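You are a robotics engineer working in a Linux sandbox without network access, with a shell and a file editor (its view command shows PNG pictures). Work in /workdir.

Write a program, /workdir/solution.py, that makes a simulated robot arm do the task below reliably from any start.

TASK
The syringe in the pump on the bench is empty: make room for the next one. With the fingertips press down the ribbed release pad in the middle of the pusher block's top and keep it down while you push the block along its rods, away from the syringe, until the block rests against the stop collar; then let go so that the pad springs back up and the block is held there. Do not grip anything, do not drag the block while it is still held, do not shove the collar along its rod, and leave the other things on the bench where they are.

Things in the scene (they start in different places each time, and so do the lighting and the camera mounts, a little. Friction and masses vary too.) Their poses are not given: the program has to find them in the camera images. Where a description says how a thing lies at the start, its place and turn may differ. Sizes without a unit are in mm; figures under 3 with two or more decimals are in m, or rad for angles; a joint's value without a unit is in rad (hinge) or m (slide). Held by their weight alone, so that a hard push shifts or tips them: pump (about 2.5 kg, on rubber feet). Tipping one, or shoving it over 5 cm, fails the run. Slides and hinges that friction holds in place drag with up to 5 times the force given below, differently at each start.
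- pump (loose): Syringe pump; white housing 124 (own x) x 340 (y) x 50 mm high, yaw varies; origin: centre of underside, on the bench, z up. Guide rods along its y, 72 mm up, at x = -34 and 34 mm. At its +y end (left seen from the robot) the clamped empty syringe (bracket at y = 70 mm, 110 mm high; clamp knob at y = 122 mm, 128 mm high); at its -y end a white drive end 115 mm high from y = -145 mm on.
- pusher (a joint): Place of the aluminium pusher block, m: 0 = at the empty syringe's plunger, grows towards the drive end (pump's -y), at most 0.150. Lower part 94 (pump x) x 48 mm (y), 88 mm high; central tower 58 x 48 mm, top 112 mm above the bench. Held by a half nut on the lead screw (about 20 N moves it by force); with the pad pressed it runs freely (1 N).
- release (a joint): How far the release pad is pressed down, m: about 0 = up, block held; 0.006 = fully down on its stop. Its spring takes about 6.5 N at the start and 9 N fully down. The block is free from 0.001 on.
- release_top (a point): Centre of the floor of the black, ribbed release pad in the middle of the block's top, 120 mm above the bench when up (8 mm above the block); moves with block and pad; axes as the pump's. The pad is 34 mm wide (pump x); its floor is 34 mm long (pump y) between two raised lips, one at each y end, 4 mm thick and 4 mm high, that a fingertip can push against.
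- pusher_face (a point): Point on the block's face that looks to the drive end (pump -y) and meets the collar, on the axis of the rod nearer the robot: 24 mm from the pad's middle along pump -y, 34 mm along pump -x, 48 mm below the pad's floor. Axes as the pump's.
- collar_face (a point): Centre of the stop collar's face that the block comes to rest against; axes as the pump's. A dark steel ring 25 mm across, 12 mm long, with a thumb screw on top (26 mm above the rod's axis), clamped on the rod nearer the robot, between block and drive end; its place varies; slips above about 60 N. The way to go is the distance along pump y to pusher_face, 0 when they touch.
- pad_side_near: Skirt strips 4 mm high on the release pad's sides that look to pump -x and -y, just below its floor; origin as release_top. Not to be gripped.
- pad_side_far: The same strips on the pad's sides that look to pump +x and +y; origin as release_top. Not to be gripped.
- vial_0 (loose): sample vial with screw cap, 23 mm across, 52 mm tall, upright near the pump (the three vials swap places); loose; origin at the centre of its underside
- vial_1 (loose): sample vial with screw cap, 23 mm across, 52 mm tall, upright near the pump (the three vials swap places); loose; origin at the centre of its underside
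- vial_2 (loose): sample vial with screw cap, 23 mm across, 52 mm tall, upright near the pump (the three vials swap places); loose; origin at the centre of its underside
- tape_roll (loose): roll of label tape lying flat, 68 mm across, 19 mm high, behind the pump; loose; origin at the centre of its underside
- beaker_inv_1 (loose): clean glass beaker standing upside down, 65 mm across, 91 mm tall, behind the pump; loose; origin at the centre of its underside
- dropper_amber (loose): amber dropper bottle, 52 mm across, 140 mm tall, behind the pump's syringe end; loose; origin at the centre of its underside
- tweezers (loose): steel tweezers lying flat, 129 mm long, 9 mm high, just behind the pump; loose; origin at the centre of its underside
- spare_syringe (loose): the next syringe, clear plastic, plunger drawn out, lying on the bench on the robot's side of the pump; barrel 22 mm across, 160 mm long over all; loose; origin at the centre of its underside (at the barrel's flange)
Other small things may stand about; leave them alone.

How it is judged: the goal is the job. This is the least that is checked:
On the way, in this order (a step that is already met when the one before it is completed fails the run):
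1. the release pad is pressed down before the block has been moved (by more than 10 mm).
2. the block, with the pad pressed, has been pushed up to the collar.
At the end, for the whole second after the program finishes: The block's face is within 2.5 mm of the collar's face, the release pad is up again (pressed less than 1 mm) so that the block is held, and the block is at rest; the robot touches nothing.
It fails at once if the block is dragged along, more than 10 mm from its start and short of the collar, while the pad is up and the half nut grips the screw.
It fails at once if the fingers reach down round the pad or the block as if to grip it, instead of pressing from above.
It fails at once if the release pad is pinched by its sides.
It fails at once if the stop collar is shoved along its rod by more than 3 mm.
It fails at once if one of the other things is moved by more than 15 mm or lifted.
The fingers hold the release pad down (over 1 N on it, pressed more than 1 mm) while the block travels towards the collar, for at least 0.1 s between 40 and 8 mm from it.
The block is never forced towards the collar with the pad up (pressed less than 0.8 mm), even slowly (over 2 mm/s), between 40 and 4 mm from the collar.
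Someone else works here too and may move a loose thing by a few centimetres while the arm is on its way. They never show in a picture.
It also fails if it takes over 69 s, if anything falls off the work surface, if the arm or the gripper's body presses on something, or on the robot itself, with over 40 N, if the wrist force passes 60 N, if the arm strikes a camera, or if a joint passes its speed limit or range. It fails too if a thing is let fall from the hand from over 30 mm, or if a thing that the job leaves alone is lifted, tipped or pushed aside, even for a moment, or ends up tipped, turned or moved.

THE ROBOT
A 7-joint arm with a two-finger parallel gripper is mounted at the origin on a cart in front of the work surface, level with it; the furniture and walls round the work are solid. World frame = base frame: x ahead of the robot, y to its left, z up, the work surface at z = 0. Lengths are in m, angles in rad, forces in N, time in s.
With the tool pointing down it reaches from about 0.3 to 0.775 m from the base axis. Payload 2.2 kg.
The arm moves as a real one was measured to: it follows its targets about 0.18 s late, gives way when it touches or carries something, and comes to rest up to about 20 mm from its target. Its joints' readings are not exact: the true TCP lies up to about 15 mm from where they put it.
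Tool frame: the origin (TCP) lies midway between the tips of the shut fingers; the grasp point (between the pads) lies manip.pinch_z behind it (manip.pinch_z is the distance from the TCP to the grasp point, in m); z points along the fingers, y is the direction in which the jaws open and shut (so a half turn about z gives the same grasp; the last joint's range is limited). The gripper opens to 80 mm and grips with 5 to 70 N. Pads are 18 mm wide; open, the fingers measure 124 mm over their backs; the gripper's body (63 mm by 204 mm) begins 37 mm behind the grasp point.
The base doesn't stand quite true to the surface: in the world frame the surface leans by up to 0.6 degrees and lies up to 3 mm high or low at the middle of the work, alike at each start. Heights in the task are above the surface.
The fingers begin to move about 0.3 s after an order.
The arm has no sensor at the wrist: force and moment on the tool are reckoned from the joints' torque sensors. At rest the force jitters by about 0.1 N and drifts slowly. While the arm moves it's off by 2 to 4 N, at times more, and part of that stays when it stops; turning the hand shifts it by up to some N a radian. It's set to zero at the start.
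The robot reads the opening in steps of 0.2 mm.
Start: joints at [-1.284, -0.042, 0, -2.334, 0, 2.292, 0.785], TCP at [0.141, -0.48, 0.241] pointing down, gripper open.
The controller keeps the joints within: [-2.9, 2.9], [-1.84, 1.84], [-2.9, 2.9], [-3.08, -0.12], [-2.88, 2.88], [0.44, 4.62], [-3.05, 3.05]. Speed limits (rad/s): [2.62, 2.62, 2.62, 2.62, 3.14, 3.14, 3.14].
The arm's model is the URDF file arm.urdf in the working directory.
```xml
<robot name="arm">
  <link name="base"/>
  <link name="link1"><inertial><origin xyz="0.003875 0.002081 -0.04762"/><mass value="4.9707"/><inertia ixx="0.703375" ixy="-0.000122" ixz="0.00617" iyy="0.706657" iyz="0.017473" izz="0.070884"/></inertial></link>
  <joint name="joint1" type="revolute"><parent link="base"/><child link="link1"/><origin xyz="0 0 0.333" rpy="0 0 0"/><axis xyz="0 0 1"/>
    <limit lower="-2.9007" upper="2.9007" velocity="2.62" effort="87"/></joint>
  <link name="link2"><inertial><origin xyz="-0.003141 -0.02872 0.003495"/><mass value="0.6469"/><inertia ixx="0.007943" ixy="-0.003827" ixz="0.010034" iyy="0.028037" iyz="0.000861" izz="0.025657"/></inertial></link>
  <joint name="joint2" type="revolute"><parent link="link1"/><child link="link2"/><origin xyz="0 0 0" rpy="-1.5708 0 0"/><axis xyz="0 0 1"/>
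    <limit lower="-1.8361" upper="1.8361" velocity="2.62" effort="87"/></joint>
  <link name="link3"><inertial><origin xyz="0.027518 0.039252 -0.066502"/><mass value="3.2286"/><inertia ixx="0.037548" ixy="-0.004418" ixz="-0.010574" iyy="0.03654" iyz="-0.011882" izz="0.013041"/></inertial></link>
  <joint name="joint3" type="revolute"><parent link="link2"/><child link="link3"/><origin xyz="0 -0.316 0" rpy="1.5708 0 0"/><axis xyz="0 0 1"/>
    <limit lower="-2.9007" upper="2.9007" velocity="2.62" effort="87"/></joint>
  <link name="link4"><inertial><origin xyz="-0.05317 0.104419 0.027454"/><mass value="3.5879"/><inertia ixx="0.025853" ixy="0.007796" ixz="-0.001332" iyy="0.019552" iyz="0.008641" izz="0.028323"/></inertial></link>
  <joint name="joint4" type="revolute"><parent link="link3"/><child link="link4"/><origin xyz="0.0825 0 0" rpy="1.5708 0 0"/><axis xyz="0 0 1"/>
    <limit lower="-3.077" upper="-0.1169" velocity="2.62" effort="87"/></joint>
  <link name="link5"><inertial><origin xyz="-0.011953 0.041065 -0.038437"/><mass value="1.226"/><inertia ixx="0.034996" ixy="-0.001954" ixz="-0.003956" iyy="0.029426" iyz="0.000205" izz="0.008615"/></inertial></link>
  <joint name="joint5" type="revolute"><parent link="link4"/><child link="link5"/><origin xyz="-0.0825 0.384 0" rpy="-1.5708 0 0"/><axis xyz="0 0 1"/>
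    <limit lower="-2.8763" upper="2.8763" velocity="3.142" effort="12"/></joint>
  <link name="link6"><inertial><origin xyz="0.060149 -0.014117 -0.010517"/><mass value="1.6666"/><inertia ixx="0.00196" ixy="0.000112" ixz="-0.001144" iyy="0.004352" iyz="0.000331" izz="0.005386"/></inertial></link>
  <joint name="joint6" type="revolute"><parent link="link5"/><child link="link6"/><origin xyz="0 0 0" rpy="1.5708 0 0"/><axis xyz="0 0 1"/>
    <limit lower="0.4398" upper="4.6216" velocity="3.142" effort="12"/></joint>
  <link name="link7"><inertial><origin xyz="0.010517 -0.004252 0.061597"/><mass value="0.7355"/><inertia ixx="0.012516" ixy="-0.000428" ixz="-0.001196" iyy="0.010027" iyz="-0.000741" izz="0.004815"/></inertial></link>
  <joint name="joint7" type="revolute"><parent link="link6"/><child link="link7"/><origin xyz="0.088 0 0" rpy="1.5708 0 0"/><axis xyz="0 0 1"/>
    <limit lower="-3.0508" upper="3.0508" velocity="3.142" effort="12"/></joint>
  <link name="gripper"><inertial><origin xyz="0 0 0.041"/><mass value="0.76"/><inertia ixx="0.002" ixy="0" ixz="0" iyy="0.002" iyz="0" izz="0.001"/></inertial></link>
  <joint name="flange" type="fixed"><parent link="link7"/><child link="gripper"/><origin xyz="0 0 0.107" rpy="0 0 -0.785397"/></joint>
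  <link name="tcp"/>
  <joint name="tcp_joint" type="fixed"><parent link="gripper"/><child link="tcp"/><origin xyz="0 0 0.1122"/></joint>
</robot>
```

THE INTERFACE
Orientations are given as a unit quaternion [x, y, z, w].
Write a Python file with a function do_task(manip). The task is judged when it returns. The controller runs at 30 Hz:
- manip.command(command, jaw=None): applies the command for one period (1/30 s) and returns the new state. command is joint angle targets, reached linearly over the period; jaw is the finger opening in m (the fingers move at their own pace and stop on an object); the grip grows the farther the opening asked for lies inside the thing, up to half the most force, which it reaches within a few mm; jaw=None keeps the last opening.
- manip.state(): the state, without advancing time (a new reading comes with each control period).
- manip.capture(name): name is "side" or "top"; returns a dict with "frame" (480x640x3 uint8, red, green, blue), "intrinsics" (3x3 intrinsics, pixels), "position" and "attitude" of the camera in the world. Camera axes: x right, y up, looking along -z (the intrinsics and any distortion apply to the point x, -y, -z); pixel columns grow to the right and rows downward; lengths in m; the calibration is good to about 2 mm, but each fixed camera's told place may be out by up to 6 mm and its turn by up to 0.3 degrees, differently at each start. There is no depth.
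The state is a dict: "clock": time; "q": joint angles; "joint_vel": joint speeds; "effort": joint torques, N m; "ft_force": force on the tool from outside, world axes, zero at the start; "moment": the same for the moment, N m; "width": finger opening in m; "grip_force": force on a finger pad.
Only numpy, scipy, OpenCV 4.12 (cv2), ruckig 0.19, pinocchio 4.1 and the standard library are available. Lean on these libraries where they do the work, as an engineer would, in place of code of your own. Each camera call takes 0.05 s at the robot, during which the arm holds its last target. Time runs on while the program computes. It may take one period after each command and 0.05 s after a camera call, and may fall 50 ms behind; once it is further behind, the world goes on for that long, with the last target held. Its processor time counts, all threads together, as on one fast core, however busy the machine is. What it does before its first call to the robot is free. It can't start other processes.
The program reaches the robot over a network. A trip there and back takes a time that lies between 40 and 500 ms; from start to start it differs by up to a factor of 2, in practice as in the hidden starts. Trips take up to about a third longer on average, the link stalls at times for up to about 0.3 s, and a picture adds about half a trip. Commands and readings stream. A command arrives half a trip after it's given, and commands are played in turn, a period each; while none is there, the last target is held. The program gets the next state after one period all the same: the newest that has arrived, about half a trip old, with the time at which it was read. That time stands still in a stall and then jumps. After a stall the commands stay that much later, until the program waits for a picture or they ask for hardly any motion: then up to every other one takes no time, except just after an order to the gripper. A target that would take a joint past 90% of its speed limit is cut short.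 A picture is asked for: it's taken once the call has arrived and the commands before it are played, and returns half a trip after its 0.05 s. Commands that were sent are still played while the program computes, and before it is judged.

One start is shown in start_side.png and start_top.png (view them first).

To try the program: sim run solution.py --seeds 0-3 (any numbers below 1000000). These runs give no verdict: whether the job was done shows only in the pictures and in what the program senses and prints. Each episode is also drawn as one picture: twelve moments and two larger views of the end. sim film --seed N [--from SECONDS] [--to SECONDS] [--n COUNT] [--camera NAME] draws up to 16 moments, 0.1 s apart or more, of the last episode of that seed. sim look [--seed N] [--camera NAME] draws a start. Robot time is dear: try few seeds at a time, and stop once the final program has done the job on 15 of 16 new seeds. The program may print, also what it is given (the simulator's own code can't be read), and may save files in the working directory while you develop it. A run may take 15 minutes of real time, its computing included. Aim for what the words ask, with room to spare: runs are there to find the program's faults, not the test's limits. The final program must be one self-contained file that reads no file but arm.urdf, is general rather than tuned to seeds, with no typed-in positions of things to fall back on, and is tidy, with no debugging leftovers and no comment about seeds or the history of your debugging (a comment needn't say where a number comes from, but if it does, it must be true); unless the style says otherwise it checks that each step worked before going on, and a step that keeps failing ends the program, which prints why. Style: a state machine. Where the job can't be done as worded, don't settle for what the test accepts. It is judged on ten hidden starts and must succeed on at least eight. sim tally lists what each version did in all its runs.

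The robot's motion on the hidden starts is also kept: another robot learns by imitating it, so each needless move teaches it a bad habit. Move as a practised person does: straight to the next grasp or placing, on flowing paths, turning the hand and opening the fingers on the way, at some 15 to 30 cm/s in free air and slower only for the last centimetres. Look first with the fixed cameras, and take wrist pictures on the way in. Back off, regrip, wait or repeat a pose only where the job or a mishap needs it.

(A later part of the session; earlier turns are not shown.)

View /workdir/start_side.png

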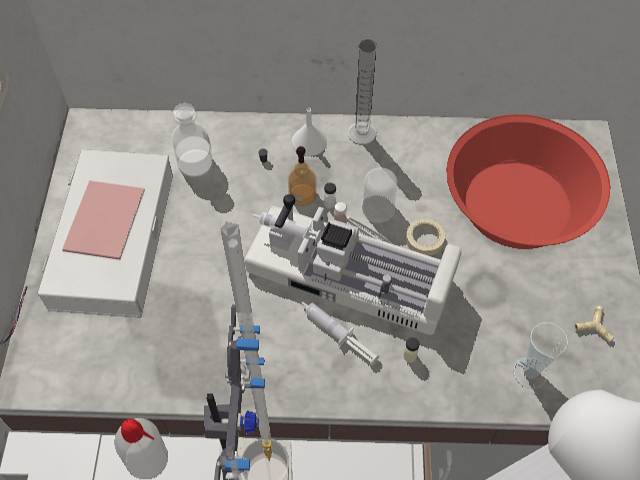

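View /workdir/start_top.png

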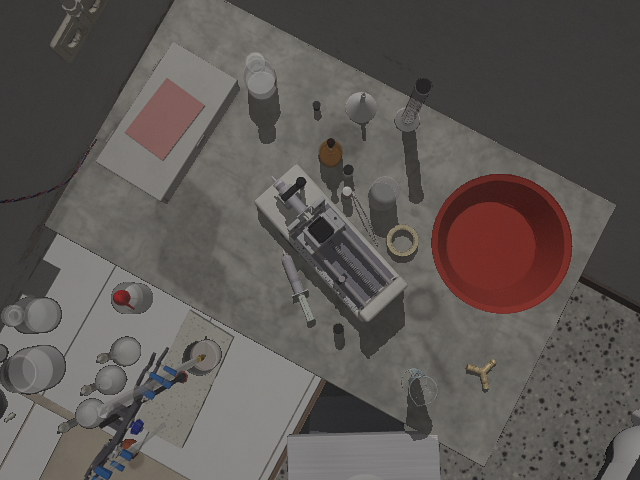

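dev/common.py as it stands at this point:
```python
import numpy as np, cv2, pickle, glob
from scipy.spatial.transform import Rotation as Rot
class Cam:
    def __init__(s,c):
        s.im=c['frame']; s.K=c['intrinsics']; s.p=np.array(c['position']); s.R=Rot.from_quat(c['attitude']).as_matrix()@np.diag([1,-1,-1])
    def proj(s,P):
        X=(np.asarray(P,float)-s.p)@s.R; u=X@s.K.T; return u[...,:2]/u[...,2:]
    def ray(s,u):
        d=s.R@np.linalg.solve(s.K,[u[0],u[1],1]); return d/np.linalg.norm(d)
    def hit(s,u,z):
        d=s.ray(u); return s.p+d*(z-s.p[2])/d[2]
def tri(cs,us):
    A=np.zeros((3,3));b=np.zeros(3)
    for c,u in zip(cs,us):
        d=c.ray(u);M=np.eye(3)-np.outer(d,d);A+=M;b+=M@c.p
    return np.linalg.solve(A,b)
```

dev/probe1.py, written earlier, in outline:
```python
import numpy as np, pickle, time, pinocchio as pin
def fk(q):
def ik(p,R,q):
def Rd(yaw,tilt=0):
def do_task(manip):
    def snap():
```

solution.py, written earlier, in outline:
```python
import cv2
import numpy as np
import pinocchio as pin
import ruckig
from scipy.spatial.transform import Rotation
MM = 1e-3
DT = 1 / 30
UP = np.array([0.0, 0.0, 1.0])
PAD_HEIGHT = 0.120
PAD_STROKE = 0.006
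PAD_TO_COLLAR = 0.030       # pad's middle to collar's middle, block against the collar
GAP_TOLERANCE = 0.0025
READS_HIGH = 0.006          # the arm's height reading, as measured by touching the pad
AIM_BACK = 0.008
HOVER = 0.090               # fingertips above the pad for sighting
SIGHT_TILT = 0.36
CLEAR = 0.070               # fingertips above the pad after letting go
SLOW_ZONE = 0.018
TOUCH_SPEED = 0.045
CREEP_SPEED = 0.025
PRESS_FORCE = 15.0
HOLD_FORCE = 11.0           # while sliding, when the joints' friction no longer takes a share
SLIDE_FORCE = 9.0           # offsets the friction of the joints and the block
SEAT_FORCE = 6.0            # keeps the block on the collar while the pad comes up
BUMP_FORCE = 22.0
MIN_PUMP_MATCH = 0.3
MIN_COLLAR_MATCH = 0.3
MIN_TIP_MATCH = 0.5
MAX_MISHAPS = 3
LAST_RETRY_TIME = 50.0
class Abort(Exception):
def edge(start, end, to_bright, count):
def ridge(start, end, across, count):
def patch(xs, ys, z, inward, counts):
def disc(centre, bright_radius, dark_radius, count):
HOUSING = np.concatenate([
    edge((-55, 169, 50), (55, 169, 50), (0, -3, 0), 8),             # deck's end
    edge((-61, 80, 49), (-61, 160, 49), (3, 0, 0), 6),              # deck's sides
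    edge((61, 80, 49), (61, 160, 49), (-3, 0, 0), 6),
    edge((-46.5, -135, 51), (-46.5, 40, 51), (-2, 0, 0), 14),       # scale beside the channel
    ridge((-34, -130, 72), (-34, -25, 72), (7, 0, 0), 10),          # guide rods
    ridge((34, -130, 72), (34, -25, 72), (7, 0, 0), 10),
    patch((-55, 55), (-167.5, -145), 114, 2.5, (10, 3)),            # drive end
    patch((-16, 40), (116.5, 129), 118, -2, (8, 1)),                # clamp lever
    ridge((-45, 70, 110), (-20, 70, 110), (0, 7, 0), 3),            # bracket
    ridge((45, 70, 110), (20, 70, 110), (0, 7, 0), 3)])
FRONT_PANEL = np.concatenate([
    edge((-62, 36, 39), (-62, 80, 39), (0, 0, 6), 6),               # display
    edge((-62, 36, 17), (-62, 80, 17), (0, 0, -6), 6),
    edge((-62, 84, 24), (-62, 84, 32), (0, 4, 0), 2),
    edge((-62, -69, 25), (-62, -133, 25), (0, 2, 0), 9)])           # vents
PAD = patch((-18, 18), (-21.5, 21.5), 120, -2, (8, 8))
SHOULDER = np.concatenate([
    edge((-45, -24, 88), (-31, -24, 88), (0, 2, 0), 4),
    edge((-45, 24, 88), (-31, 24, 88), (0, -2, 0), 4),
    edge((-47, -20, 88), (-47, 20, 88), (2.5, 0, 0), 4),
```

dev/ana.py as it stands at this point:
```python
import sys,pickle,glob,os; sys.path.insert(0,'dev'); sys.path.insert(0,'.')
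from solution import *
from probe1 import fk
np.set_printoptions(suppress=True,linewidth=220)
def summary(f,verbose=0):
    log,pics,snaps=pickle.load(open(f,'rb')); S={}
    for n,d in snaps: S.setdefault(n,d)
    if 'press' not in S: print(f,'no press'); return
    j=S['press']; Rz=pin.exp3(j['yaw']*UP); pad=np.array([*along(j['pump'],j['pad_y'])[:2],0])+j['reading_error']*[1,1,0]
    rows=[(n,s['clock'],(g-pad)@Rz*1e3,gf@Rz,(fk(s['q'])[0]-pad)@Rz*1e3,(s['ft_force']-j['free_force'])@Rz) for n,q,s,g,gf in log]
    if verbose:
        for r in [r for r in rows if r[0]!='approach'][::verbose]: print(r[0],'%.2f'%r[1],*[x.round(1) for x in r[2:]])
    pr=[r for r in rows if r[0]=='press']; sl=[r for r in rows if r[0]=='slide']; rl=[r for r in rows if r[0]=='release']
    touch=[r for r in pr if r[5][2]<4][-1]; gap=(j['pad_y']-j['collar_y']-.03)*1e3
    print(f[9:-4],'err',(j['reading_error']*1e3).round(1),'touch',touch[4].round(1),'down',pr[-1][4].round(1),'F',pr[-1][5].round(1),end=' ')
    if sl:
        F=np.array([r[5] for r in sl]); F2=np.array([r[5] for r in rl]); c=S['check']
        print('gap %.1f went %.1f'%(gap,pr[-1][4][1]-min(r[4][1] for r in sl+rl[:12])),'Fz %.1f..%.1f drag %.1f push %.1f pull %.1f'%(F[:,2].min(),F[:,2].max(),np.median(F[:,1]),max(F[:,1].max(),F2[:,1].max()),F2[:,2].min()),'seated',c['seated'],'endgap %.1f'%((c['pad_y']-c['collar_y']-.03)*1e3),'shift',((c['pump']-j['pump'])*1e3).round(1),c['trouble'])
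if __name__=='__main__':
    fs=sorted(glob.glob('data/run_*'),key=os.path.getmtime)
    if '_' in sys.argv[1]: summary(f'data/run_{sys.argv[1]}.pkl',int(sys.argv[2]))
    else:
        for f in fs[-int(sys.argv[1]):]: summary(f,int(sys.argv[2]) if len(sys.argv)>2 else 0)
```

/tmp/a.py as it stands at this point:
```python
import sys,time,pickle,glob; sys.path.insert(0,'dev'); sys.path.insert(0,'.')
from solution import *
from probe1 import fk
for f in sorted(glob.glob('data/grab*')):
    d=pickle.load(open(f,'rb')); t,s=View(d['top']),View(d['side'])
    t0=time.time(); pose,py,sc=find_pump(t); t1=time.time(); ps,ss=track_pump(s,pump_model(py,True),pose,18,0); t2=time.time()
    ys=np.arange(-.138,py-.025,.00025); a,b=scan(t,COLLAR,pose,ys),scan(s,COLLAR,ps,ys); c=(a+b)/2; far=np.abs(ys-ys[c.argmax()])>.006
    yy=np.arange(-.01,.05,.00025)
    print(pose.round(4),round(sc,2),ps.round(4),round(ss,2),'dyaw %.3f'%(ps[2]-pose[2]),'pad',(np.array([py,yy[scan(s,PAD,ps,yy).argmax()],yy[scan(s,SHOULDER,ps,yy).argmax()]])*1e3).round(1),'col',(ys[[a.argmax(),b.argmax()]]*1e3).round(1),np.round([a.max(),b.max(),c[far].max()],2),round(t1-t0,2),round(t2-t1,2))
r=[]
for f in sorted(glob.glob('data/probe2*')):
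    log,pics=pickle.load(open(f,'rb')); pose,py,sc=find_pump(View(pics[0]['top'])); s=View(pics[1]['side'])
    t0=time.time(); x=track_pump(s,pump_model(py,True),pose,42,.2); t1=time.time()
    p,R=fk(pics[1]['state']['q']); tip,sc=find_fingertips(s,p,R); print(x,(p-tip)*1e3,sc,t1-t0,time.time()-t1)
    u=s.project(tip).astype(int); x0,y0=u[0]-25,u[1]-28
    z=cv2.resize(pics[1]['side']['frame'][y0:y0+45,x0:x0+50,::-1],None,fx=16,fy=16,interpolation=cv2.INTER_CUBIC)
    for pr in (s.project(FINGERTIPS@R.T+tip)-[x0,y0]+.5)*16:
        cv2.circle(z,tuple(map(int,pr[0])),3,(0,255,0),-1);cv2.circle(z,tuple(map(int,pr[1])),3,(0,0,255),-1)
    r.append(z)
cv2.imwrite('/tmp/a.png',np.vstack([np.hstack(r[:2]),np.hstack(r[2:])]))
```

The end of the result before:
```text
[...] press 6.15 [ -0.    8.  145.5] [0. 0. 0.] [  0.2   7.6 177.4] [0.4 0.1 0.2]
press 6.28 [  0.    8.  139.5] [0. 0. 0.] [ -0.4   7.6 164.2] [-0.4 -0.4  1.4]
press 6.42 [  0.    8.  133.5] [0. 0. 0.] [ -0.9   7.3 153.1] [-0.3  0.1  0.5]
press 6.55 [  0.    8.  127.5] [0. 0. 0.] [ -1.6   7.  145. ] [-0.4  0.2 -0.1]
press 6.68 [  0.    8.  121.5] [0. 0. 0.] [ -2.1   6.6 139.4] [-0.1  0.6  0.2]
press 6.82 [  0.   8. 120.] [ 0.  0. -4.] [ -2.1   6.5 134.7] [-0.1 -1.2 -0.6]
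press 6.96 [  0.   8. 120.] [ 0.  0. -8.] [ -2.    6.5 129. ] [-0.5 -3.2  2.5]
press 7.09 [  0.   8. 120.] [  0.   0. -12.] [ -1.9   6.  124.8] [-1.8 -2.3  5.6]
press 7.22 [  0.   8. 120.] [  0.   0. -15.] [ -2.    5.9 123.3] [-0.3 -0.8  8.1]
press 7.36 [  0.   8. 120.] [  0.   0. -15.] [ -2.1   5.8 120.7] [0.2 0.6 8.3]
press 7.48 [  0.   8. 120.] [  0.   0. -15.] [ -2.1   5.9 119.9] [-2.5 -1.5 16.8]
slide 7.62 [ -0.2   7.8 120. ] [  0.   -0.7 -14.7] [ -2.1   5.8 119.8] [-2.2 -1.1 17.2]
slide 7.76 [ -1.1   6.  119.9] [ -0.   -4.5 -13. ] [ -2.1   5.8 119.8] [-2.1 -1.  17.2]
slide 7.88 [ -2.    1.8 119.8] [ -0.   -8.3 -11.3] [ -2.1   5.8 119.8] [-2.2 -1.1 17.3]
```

```bash
cd /workdir; cat > dev/diff.py <<'E'
import sys,pickle,glob,os,cv2,numpy as np
fs=sorted(glob.glob('data/run_*'),key=os.path.getmtime)[-int(sys.argv[1]):]; T=[]
for f in fs:
    log,pics,snaps=pickle.load(open(f,'rb')); P=[p[2]['frame'].mean(2) for p in pics if p[1]=='side']
    a=np.stack([P[-1],P[1],P[0]],-1)[130:430,130:600].astype(np.uint8).copy(); cv2.putText(a,f[9:-4],(5,15),0,.5,(0,255,255)); T.append(a)
while len(T)%4: T.append(T[0]*0)
cv2.imwrite('/tmp/diff.png',np.vstack([np.hstack(T[i:i+4]) for i in range(0,len(T),4)]))
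E
python dev/diff.py 16
```

View /tmp/diff.png

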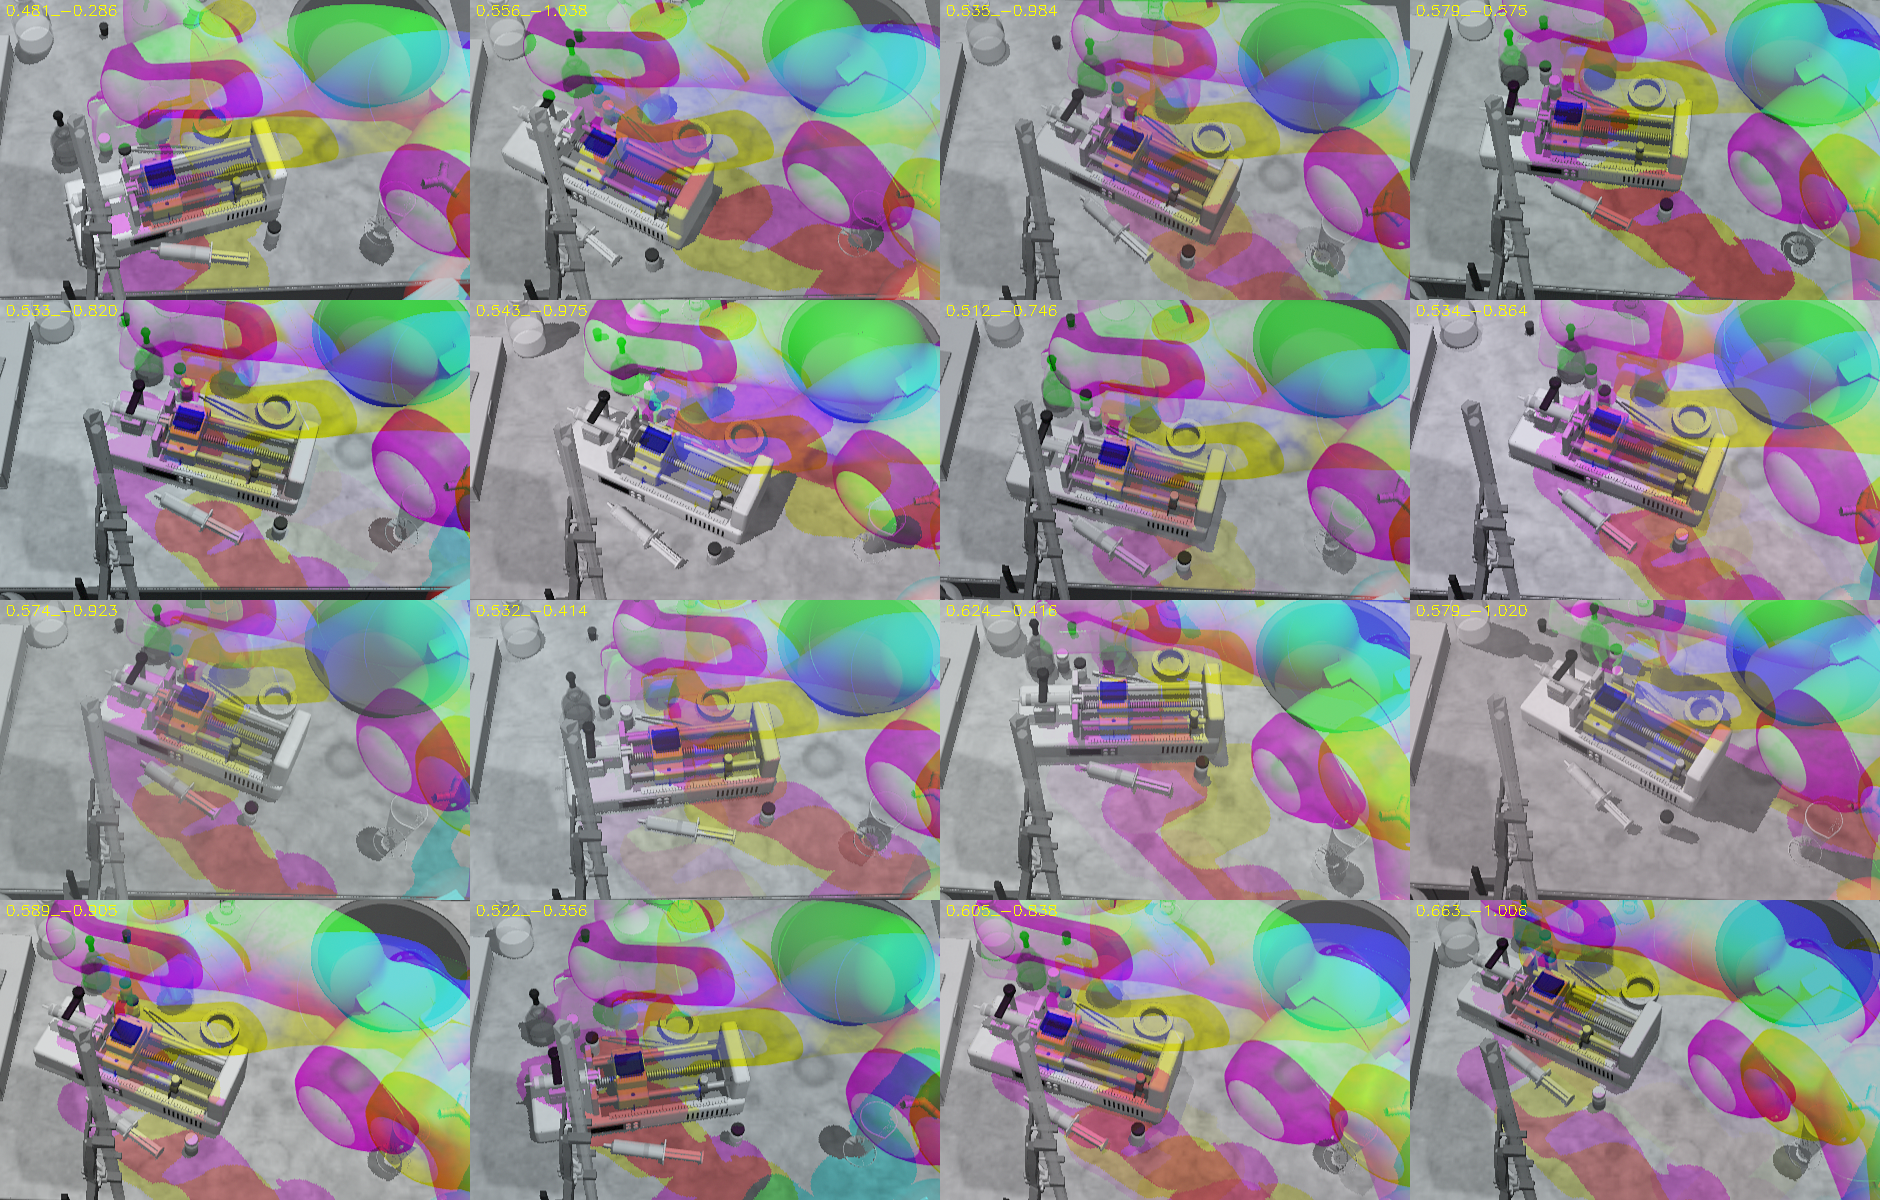

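```bash
cd /workdir; time sim look --seed 100 --camera top; time sim look --seed 100; ls -t pics | head -3; python - <<'E'
import pickle,glob,sys; sys.path.insert(0,'.')
from solution import *
for f in sorted(glob.glob('data/run_*')):
    log,pics,snaps=pickle.load(open(f,'rb')); j=snaps[0][1]; q=[l[1] for l in log if l[0]=='approach'][-1]; p=along(j['pump'],j['pad_y'])
    print(f[9:-4],p.round(3),'r %.3f'%np.hypot(*p[:2]),'pad_y %.1f col %.1f'%(j['pad_y']*1e3,j['collar_y']*1e3),q.round(2))
E
```

```text
picture: /workdir/pics/look_1.png
picture: /workdir/pics/look_2.png
look_2.png
look_1.png
film_27_15.png
0.481_-0.286 [ 0.487  0.165 -0.279] r 0.514 pad_y 21.5 col -91.0 [ 0.24  0.2   0.   -2.09  0.27  2.01  1.17]
0.512_-0.746 [ 0.513  0.159 -0.742] r 0.537 pad_y 1.5 col -105.2 [ 0.22  0.25  0.   -1.98  0.24  1.94  1.64]
0.522_-0.356 [ 0.526  0.164 -0.349] r 0.551 pad_y 11.8 col -98.7 [ 0.22  0.28  0.   -1.93  0.25  1.93  1.24]
0.532_-0.414 [ 0.534  0.1   -0.401] r 0.543 pad_y 6.0 col -90.2 [ 0.11  0.27  0.   -1.96  0.24  1.93  1.19]
0.533_-0.820 [ 0.556  0.114 -0.81 ] r 0.568 pad_y 32.0 col -89.0 [ 0.13  0.34  0.   -1.85  0.22  1.89  1.63]
0.534_-0.864 [ 0.552  0.081 -0.853] r 0.558 pad_y 24.0 col -118.5 [ 0.08  0.32  0.   -1.88  0.21  1.89  1.63]
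0.535_-0.984 [ 0.545  0.095 -0.971] r 0.553 pad_y 12.8 col -89.5 [ 0.1   0.3   0.   -1.91  0.23  1.91  1.76]
0.543_-0.975 [ 0.553  0.131 -0.964] r 0.569 pad_y 12.8 col -111.7 [ 0.16  0.34  0.   -1.85  0.23  1.89  1.82]
0.556_-1.038 [ 0.562  0.183 -1.028] r 0.591 pad_y 6.8 col -122.2 [ 0.25  0.42  0.   -1.75  0.22  1.88  1.97]
0.574_-0.923 [ 0.586  0.08  -0.915] r 0.592 pad_y 15.8 col -74.7 [ 0.07  0.41  0.   -1.74  0.21  1.85  1.69]
0.579_-0.575 [ 0.596  0.144 -0.568] r 0.613 pad_y 32.0 col -91.7 [ 0.17  0.49  0.   -1.63  0.21  1.81  1.45]
0.579_-1.020 [ 0.6    0.072 -1.008] r 0.605 pad_y 25.5 col -124.0 [ 0.06  0.46  0.   -1.66  0.2   1.81  1.78]
0.589_-0.905 [ 0.605  0.194 -0.891] r 0.636 pad_y 21.0 col -81.0 [ 0.25  0.56  0.   -1.51  0.2   1.76  1.87]
0.605_-0.838 [ 0.627  0.197 -0.828] r 0.657 pad_y 29.3 col -124.5 [ 0.24  0.64  0.   -1.37  0.19  1.7   1.81]
0.624_-0.416 [ 0.628  0.109 -0.395] r 0.637 pad_y 10.0 col -121.8 [ 0.11  0.57  0.   -1.49  0.19  1.74  1.25]
0.663_-1.006 [ 0.675  0.125 -1.001] r 0.686 pad_y 14.0 col -76.2 [ 0.13  0.77  0.   -1.15  0.18  1.61  1.88]

real	0m2.337s
user	0m0.020s
sys	0m0.008s

real	0m0.931s
user	0m0.018s
sys	0m0.009s
```

```bash
cd /workdir; mkdir -p data/look; for s in $(seq 100 179); do for c in top side; do f=$(sim look --seed $s --camera $c | sed 's/picture: //'); mv $f data/look/${c}_$s.png; done; done; python - <<'E'
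import pickle,glob,sys; sys.path.insert(0,'.')
from solution import *
d=pickle.load(open(sorted(glob.glob('data/grab*'))[3],'rb'))
out=[]
for s in range(100,180):
    im=cv2.imread(f'data/look/top_{s}.png')[:,:,::-1]; v=View({**d['top'],'frame':im}); pose,py,sc=find_pump(v)
    ys=np.arange(-.138,py-.025,.00025); a=scan(v,COLLAR,pose,ys); far=np.abs(ys-ys[a.argmax()])>.008; p=along(pose,py)
    out.append([s,*p,np.hypot(*p[:2]),py,ys[a.argmax()],sc,a.max(),a[far].max()])
out=np.array(out); np.set_printoptions(suppress=True,precision=3,linewidth=200); print(im.shape); print(out.min(0));print(out.max(0)); print(out[np.argsort(-out[:,4])[:6]]); print(out[np.argsort(out[:,7])[:4]]); print(out[np.argsort(out[:,8]-out[:,9])[:4]])
k=np.argsort(-(out[:,2]*.9-out[:,1]*.1+0))[:12]; print(out[k]); np.save('/tmp/looks.npy',out)
T=[cv2.putText(cv2.imread(f'data/look/side_{int(s)}.png')[150:400,100:450].copy(),str(int(s)),(5,15),0,.5,(0,255,255)) for s in out[k,0]]
cv2.imwrite('/tmp/a.png',np.vstack([np.hstack(T[i:i+4]) for i in range(0,12,4)]))
E
```

View /tmp/a.png

```text
(480, 640, 3)
[100.      0.477   0.045  -1.033   0.492   0.002  -0.128   0.44    0.522   0.126]
[179.      0.66    0.224  -0.266   0.673   0.032  -0.068   0.849   0.915   0.599]
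[[125.      0.66    0.133  -0.936   0.673   0.029  -0.115   0.681   0.821   0.455]
 [128.      0.648   0.132  -0.714   0.662   0.03   -0.102   0.801   0.821   0.407]
 [102.      0.653   0.079  -0.792   0.658   0.01   -0.096   0.731   0.689   0.561]
 [145.      0.641   0.135  -0.917   0.655   0.005  -0.108   0.762   0.843   0.362]
 [166.      0.621   0.188  -0.794   0.649   0.007  -0.079   0.822   0.675   0.462]
 [139.      0.635   0.112  -1.029   0.645   0.003  -0.072   0.752   0.834   0.294]]
[[169.      0.543   0.124  -0.503   0.557   0.028  -0.08    0.44    0.86    0.205]
 [109.      0.56    0.086  -0.81    0.566   0.014  -0.08    0.611   0.915   0.214]
 [160.      0.544   0.163  -0.536   0.568   0.013  -0.088   0.618   0.825   0.349]
 [173.      0.503   0.113  -0.675   0.516   0.022  -0.105   0.618   0.856   0.256]]
[[132.      0.575   0.113  -0.388   0.586   0.005  -0.104   0.849   0.688   0.599]
 [171.      0.513   0.141  -0.822   0.532   0.006  -0.102   0.711   0.522   0.411]
 [102.      0.653   0.079  -0.792   0.658   0.01   -0.096   0.731   0.689   0.561]
 [141.      0.514   0.114  -0.92    0.527   0.015  -0.105   0.746   0.754   0.57 ]]
[[126.      0.487   0.224  -0.266   0.536   0.028  -0.075   0.669   0.819   0.479]
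 [133.      0.535   0.193  -0.585   0.569   0.014  -0.081   0.765   0.666   0.424]
 [138.      0.551   0.192  -0.315   0.583   0.006  -0.103   0.64    0.807   0.201]
 [157.      0.556   0.189  -0.914   0.587   0.021  -0.123   0.778   0.834   0.403]
 [151.      0.588   0.19   -0.512   0.618   0.017  -0.097   0.727   0.539   0.288]
 [155.      0.607   0.191  -0.574   0.636   0.024  -0.112   0.692   0.824   0.417]
 [166.      0.621   0.188  -0.794   0.649   0.007  -0.079   0.822   0.675   0.462]
 [167.      0.598   0.182  -0.962   0.625   0.007  -0.09    0.731   0.826   0.464]
 [175.      0.588   0.177  -1.004   0.615   0.028  -0.088   0.743   0.801   0.491]
 [164.      0.571   0.175  -0.955   0.597   0.026  -0.127   0.763   0.738   0.302]
 [172.      0.583   0.176  -0.82    0.609   0.017  -0.09    0.701   0.834   0.273]
 [110.      0.577   0.175  -0.687   0.603   0.023  -0.122   0.754   0.786   0.302]]
```

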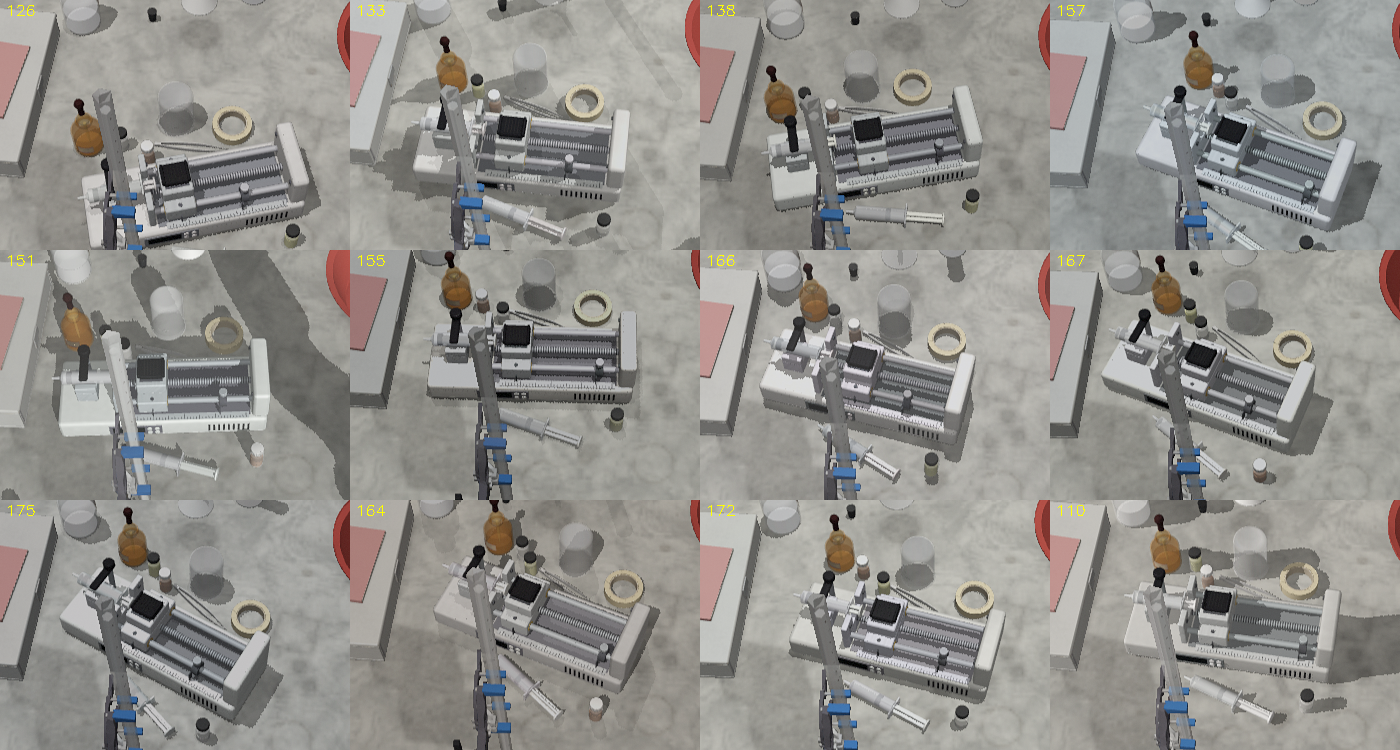

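```bash
cd /workdir; python - <<'E'
import pickle,glob,sys; sys.path.insert(0,'.'); sys.path.insert(0,'dev')
from solution import *
from common import Cam
d=pickle.load(open(sorted(glob.glob('data/grab*'))[3],'rb'))
T=[]
for s in (169,132):
    im=cv2.imread(f'data/look/top_{s}.png'); v=View({**d['top'],'frame':im[:,:,::-1]}); pose,py,sc=find_pump(v)
    z=cv2.convertScaleAbs(cv2.resize(im[150:330,200:420],None,fx=4,fy=4,interpolation=cv2.INTER_CUBIC),alpha=1.4)
    for p in (v.project(place(pump_model(py,False),pose)[0].mean(1))-[200,150]+.5)*4: cv2.circle(z,tuple(map(int,p)),1,(0,255,0),-1)
    T.append(z)
t,s=Cam(d['top']),Cam(d['side']); a=t.im[:,:,::-1].copy(); b=s.im[:,:,::-1].copy()
for u,col in(((216,228),(0,0,255)),((254,448),(0,255,0)),((233,345),(255,0,255))):
    cv2.circle(b,u,2,col,-1)
    for z in np.arange(0,.8,.1):
        P=s.hit(u,z); cv2.circle(a,tuple(map(int,t.proj(P))),2,col,-1); print(u,P.round(3),t.proj(P).round())
B=np.hstack([cv2.resize(a[300:480,30:250],None,fx=4,fy=4,interpolation=cv2.INTER_CUBIC),cv2.resize(b[210:480,80:410],(880,720),interpolation=cv2.INTER_CUBIC)])
cv2.imwrite('/tmp/a.png',np.vstack([np.hstack(T),B]))
E
```

View /tmp/a.png

```text
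(216, 228) [0.743 0.216 0.   ] [257. 164.]
(216, 228) [0.68  0.233 0.1  ] [244. 184.]
(216, 228) [0.617 0.25  0.2  ] [230. 208.]
(216, 228) [0.555 0.268 0.3  ] [212. 237.]
(216, 228) [0.492 0.285 0.4  ] [191. 271.]
(216, 228) [0.429 0.302 0.5  ] [165. 314.]
(216, 228) [0.366 0.319 0.6  ] [133. 367.]
(216, 228) [0.304 0.336 0.7  ] [ 90. 436.]
(254, 448) [0.345 0.317 0.   ] [211. 346.]
(254, 448) [0.315 0.325 0.1  ] [199. 365.]
(254, 448) [0.284 0.334 0.2  ] [184. 388.]
(254, 448) [0.254 0.343 0.3  ] [167. 415.]
(254, 448) [0.224 0.352 0.4  ] [146. 447.]
(254, 448) [0.193 0.361 0.5  ] [120. 487.]
(254, 448) [0.163 0.37  0.6  ] [ 88. 537.]
(254, 448) [0.132 0.379 0.7  ] [ 46. 602.]
(233, 345) [0.518 0.278 0.   ] [229. 265.]
(233, 345) [0.474 0.29  0.1  ] [216. 285.]
(233, 345) [0.429 0.302 0.2  ] [202. 309.]
(233, 345) [0.385 0.314 0.3  ] [184. 336.]
(233, 345) [0.34  0.326 0.4  ] [164. 369.]
(233, 345) [0.296 0.338 0.5  ] [138. 410.]
(233, 345) [0.251 0.351 0.6  ] [105. 462.]
(233, 345) [0.207 0.363 0.7  ] [ 63. 529.]
```

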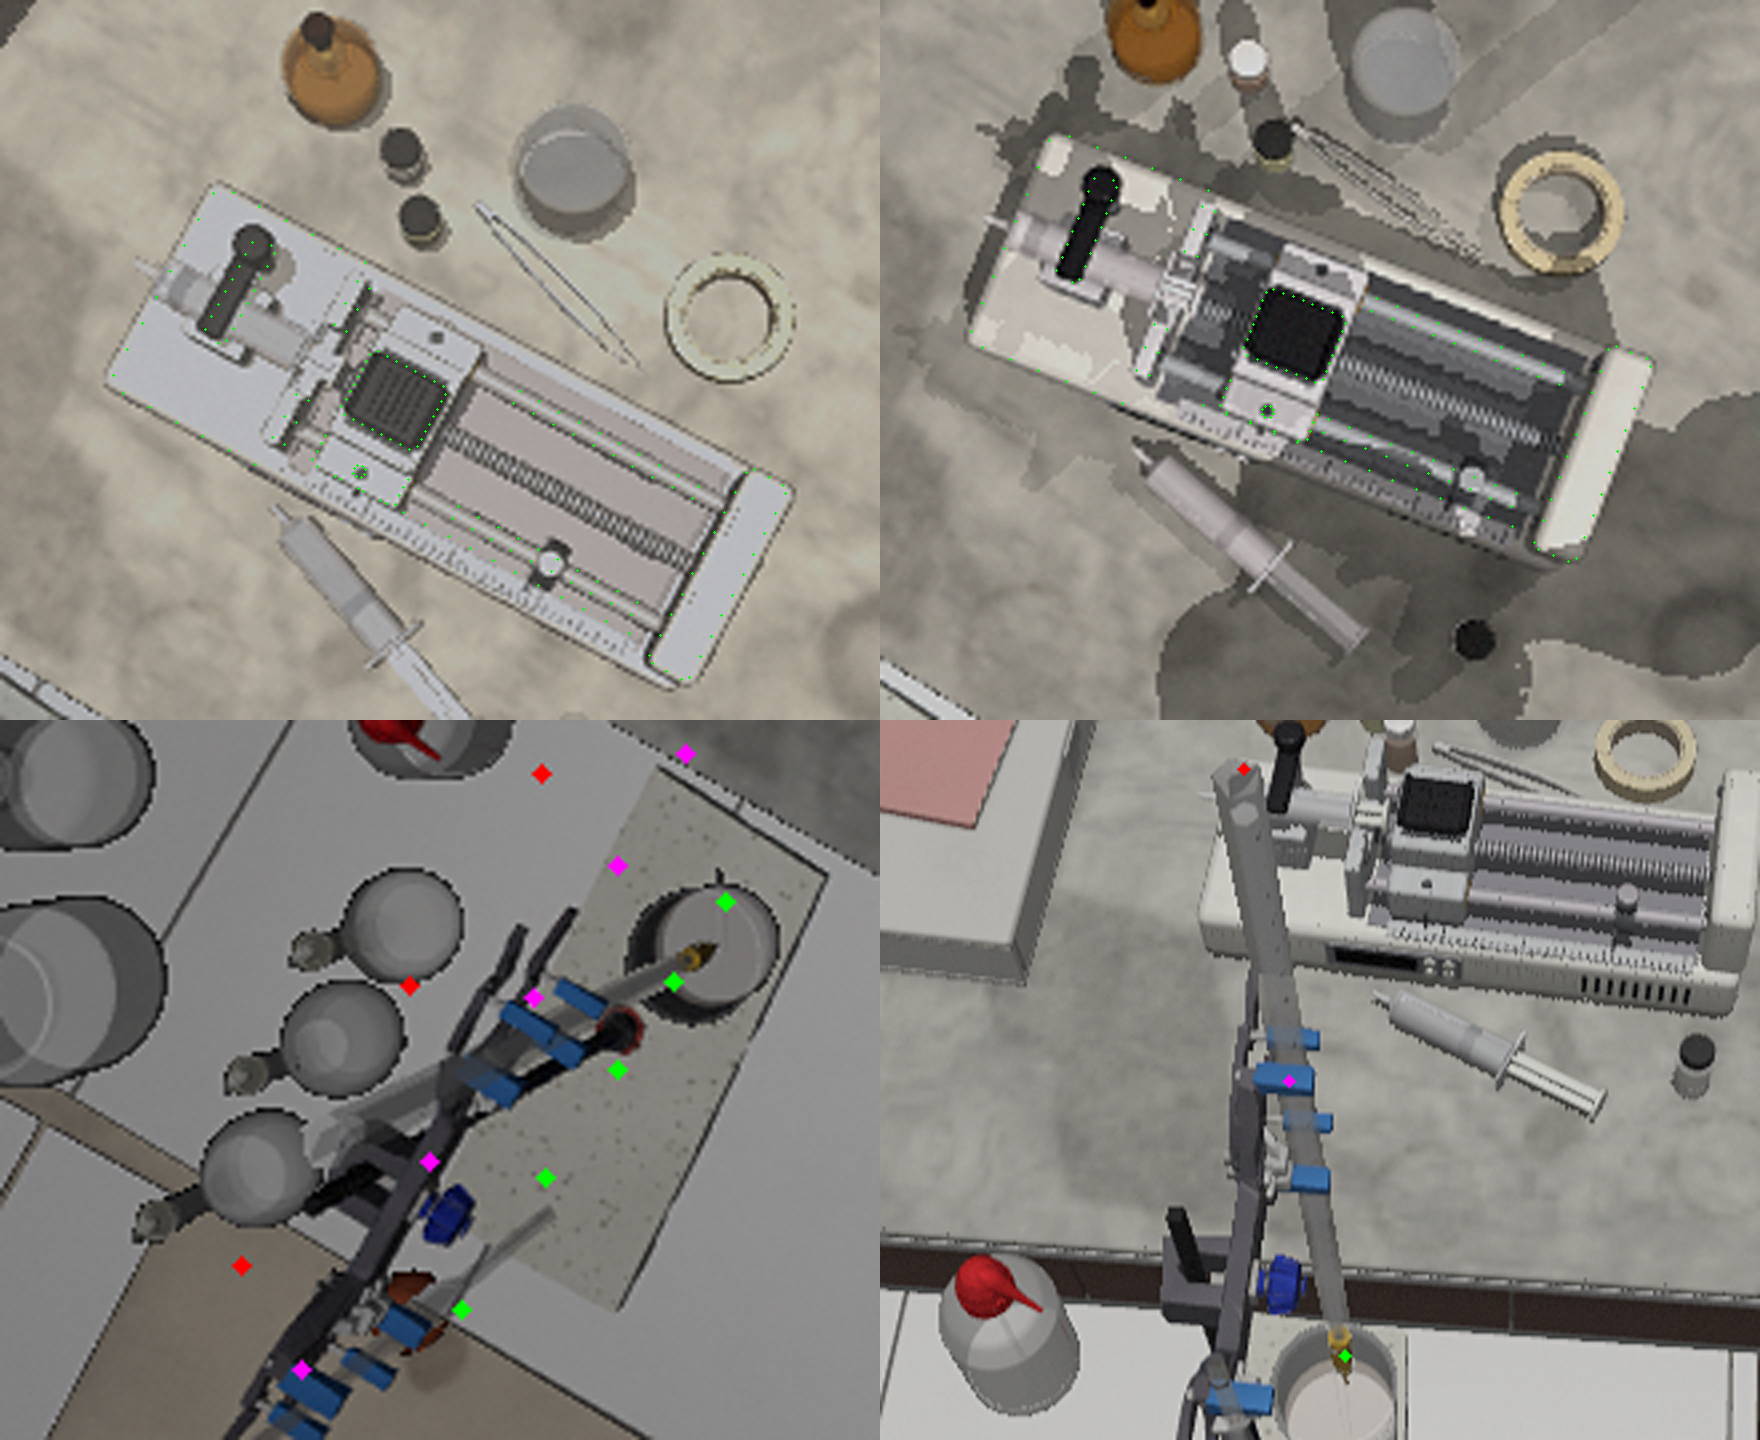

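```bash
cd /workdir; cat > /tmp/a.py <<'E'
import sys; sys.path.insert(0,'dev')
from common import *
from probe1 import *
cam=np.array([-0.015,0.43,1.23])
def sph(q):
    pin.forwardKinematics(M,D,q); o=D.oMi[5]
    return [(o.act(np.array([0,y,0.])),.056) for y in np.linspace(0,.075,5)]+[(o.act(np.array([0,.088,z])),.035) for z in np.linspace(-.15,0,5)]+[(o.act(np.array([0,0,z])),.062) for z in np.linspace(-.38,-.22,5)]
def clear(q,P):
    d=(cam-P)/np.linalg.norm(cam-P); return min(np.linalg.norm(np.cross(p-P,d))-r for p,r in sph(q))
def bur(q): return min(np.linalg.norm(p[:2]-[.335,.322])-r-.015 for p,r in sph(q))
for P in ([.487,.224],[.48,.2],[.487,.165],[.535,.2],[.567,.18],[.68,.13],[.47,.05]):
    out=[];o2=[];o3=[]
    q=np.array([.3,.3,0,-2.1,0,2.4,1.5]); a=np.arctan2(P[1]-cam[1],P[0]-cam[0])
    for q3 in (0,.4,.8,1.1,1.4):
        for q3_ in np.linspace(q[2],q3,8):
            q[2]=q3_; q=ik(np.array(P+[.12]),Rd(-.4),q)
        out.append(round(bur(q)*1e3)); q2=q.copy()
        for t in np.linspace(0,.36,5): q2=ik(np.array(P+[.216]),pin.exp3(t*np.array([-np.sin(a),np.cos(a),0]))@Rd(-.4),q2)
        o2.append(round(clear(q2,np.array(P+[.21]))*1e3))
        if q3==1.1: qq=q.round(2)
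    print(P,'burette',out,'view',o2,qq)
E
python /tmp/a.py
```

```text
[0.487, 0.224] burette [7, 20, 41, 65, 90] view [36, 35, 36, 40, 58] [-0.67  0.62  1.1  -2.22 -0.81  2.35  2.16]
[0.48, 0.2] burette [22, 35, 55, 79, 107] view [37, 36, 36, 39, 56] [-0.73  0.56  1.1  -2.28 -0.77  2.4   2.11]
[0.487, 0.165] burette [52, 64, 82, 106, 135] view [41, 40, 39, 42, 57] [-0.8   0.53  1.1  -2.3  -0.75  2.42  2.03]
[0.535, 0.2] burette [47, 62, 80, 101, 120] view [40, 44, 45, 51, 66] [-0.69  0.75  1.1  -2.08 -0.89  2.25  2.12]
[0.567, 0.18] burette [68, 96, 112, 130, 146] view [42, 51, 52, 57, 69] [-0.7   0.82  1.1  -1.99 -0.93  2.19  2.07]
[0.68, 0.13] burette [144, 173, 210, 228, 234] view [32, 54, 68, 72, 75] [-0.62  1.08  1.1  -1.55 -1.02  1.97  1.89]
[0.47, 0.05] burette [139, 147, 159, 178, 220] view [50, 49, 49, 48, 17] [-1.05  0.34  1.1  -2.47 -0.56  2.55  1.69]
```

```bash
cd /workdir; cat > /tmp/a.py <<'E'
import sys,pickle,glob; sys.path.insert(0,'.')
from solution import *
np.set_printoptions(suppress=True,precision=1,linewidth=220)
runs=[]
for f in sorted(glob.glob('data/run_*'),key=lambda f:f[-9:]):
    log,pics,snaps=pickle.load(open(f,'rb')); runs.append((View(pics[-1][2]),snaps[-1][1],View(pics[1][2]),snaps[0][1]))
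print(np.array([r[1]['yaw']*10 for r in runs]))
def peak(v,m,pose,y):
    ys=y+np.arange(-6,6,.1)*MM; s=scan(v,m,pose,ys); w=np.clip(s-s.max()*.8,0,None); return (ys@w/w.sum()-y)*1e3,s.max()
def darkline(a,b,ac,n): return ridge(a,b,ac,n)[:,::-1]
def t(name,m,off,k=0):
    r=np.array([peak(x[k],m,x[k+1]['pump'],x[k+1]['collar_y']+off) for x in runs]); print('%-16s'%name,r[:,0],'mean %.1f sd %.2f minscore %.2f'%(r[:,0].mean(),r[:,0].std(),r[:,1].min())); return r[:,0]
t('shoulder',SHOULDER,.03)
for z in (86,88,90): t('screw%d'%z,disc((-39,0,z),5,1,8),.03)
for x in (-47,-49): t('ptr%d'%x,darkline((x,0,56),(x,0,64),(0,3,0),4),.03)
t('collar',COLLAR,0); t('collar first',COLLAR,0,2)
for z in (96,98,100): t('disc%d'%z,disc((-34,0,z),4.5,8.5,12),0,2)
t('ring',COLLAR[12:],0,2);t('ring end',COLLAR[12:],0)
for x in (-47,-49): t('cptr%d'%x,darkline((x,5.5,54),(x,5.5,62),(0,3,0),4),0)
E
python /tmp/a.py
```

```text
[ -2.9  -3.6  -4.1  -4.2  -5.8  -7.5  -8.2  -8.4  -8.6  -9.1  -9.2  -9.7  -9.8 -10.1 -10.2 -10.4]
shoulder         [-1.  -0.6  0.1 -0.1 -0.2  0.6 -0.5  1.5 -0.7  1.7  0.8  1.2  0.8  1.2  1.6  1.2] mean 0.5 sd 0.88 minscore 0.58
screw86          [-1.7 -1.2 -0.1 -0.  -0.3  0.9 -0.3  2.  -0.3  2.5  1.3  1.7  1.4  2.4  1.8  1.9] mean 0.8 sd 1.27 minscore 0.55
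screw88          [-1.3 -0.8  0.2  0.2 -0.3  0.8 -0.4  1.6 -0.5  2.1  1.   1.2  1.1  1.8  1.5  1.3] mean 0.6 sd 1.00 minscore 0.80
screw90          [-1.  -0.5  0.5  0.4 -0.3  0.7 -0.5  1.3 -0.7  1.7  0.6  0.7  0.8  1.3  1.2  0.8] mean 0.4 sd 0.77 minscore 0.80
ptr-47           [-1.5 -0.9 -0.1 -0.2 -0.7  0.8 -0.5  2.  -0.1  2.2  1.   1.5  1.1  2.4  1.7  2.1] mean 0.7 sd 1.21 minscore 0.51
ptr-49           [-0.9 -0.4  0.4  0.1 -0.5  0.5 -0.7  1.4 -0.5  1.4  0.3  0.6  0.3  1.3  0.9  0.9] mean 0.3 sd 0.73 minscore 0.54
collar           [-1.4 -0.9 -0.1  0.3 -1.1  0.3 -0.7  0.1 -1.5  0.4 -0.4  0.1  0.2  0.3  0.7  0.2] mean -0.2 sd 0.67 minscore 0.42
collar first     [ 0.5  0.1  0.8  0.8  0.5  0.4  0.   0.6 -0.1 -0.1  0.2 -0.   0.1  0.4  0.4  0.3] mean 0.3 sd 0.27 minscore 0.55
disc96           [-0.6 -0.8  0.2  0.5  0.2  0.9  0.2  1.1 -0.3  0.8  0.6  1.3  0.8  1.8  1.4  1.3] mean 0.6 sd 0.70 minscore 0.64
disc98           [-0.4 -0.7  0.4  0.8  0.3  0.9  0.2  1.  -0.4  0.7  0.4  1.1  0.8  1.5  1.2  1.1] mean 0.6 sd 0.62 minscore 0.49
disc100          [-0.3 -0.6  0.7  1.   0.3  0.8  0.   0.8 -0.4  0.5  0.2  1.   0.7  1.2  1.   0.8] mean 0.5 sd 0.54 minscore 0.44
ring             [ 2.4  2.2  1.7  0.6  0.8 -0.7 -0.1 -0.6  0.4 -0.9 -0.1 -1.8 -1.9 -0.5 -1.5 -2.4] mean -0.1 sd 1.40 minscore 0.44
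ring end         [-0.5 -0.9  0.4  0.3 -0.3  0.2 -0.9  0.3 -0.9  0.2 -0.1  0.1 -0.2 -0.2  0.4 -0.2] mean -0.1 sd 0.45 minscore 0.46
cptr-47          [-1.9 -1.2 -0.6 -0.6 -1.3  0.  -1.   1.  -1.   1.5  0.4  0.6  0.5  1.9  0.9  1.3] mean 0.0 sd 1.10 minscore 0.54
cptr-49          [-1.5 -1.  -0.2 -0.2 -1.3 -0.1 -1.1  0.7 -1.1  1.2  0.1  0.5  0.1  1.1  0.7  0.6] mean -0.1 sd 0.85 minscore 0.56
```

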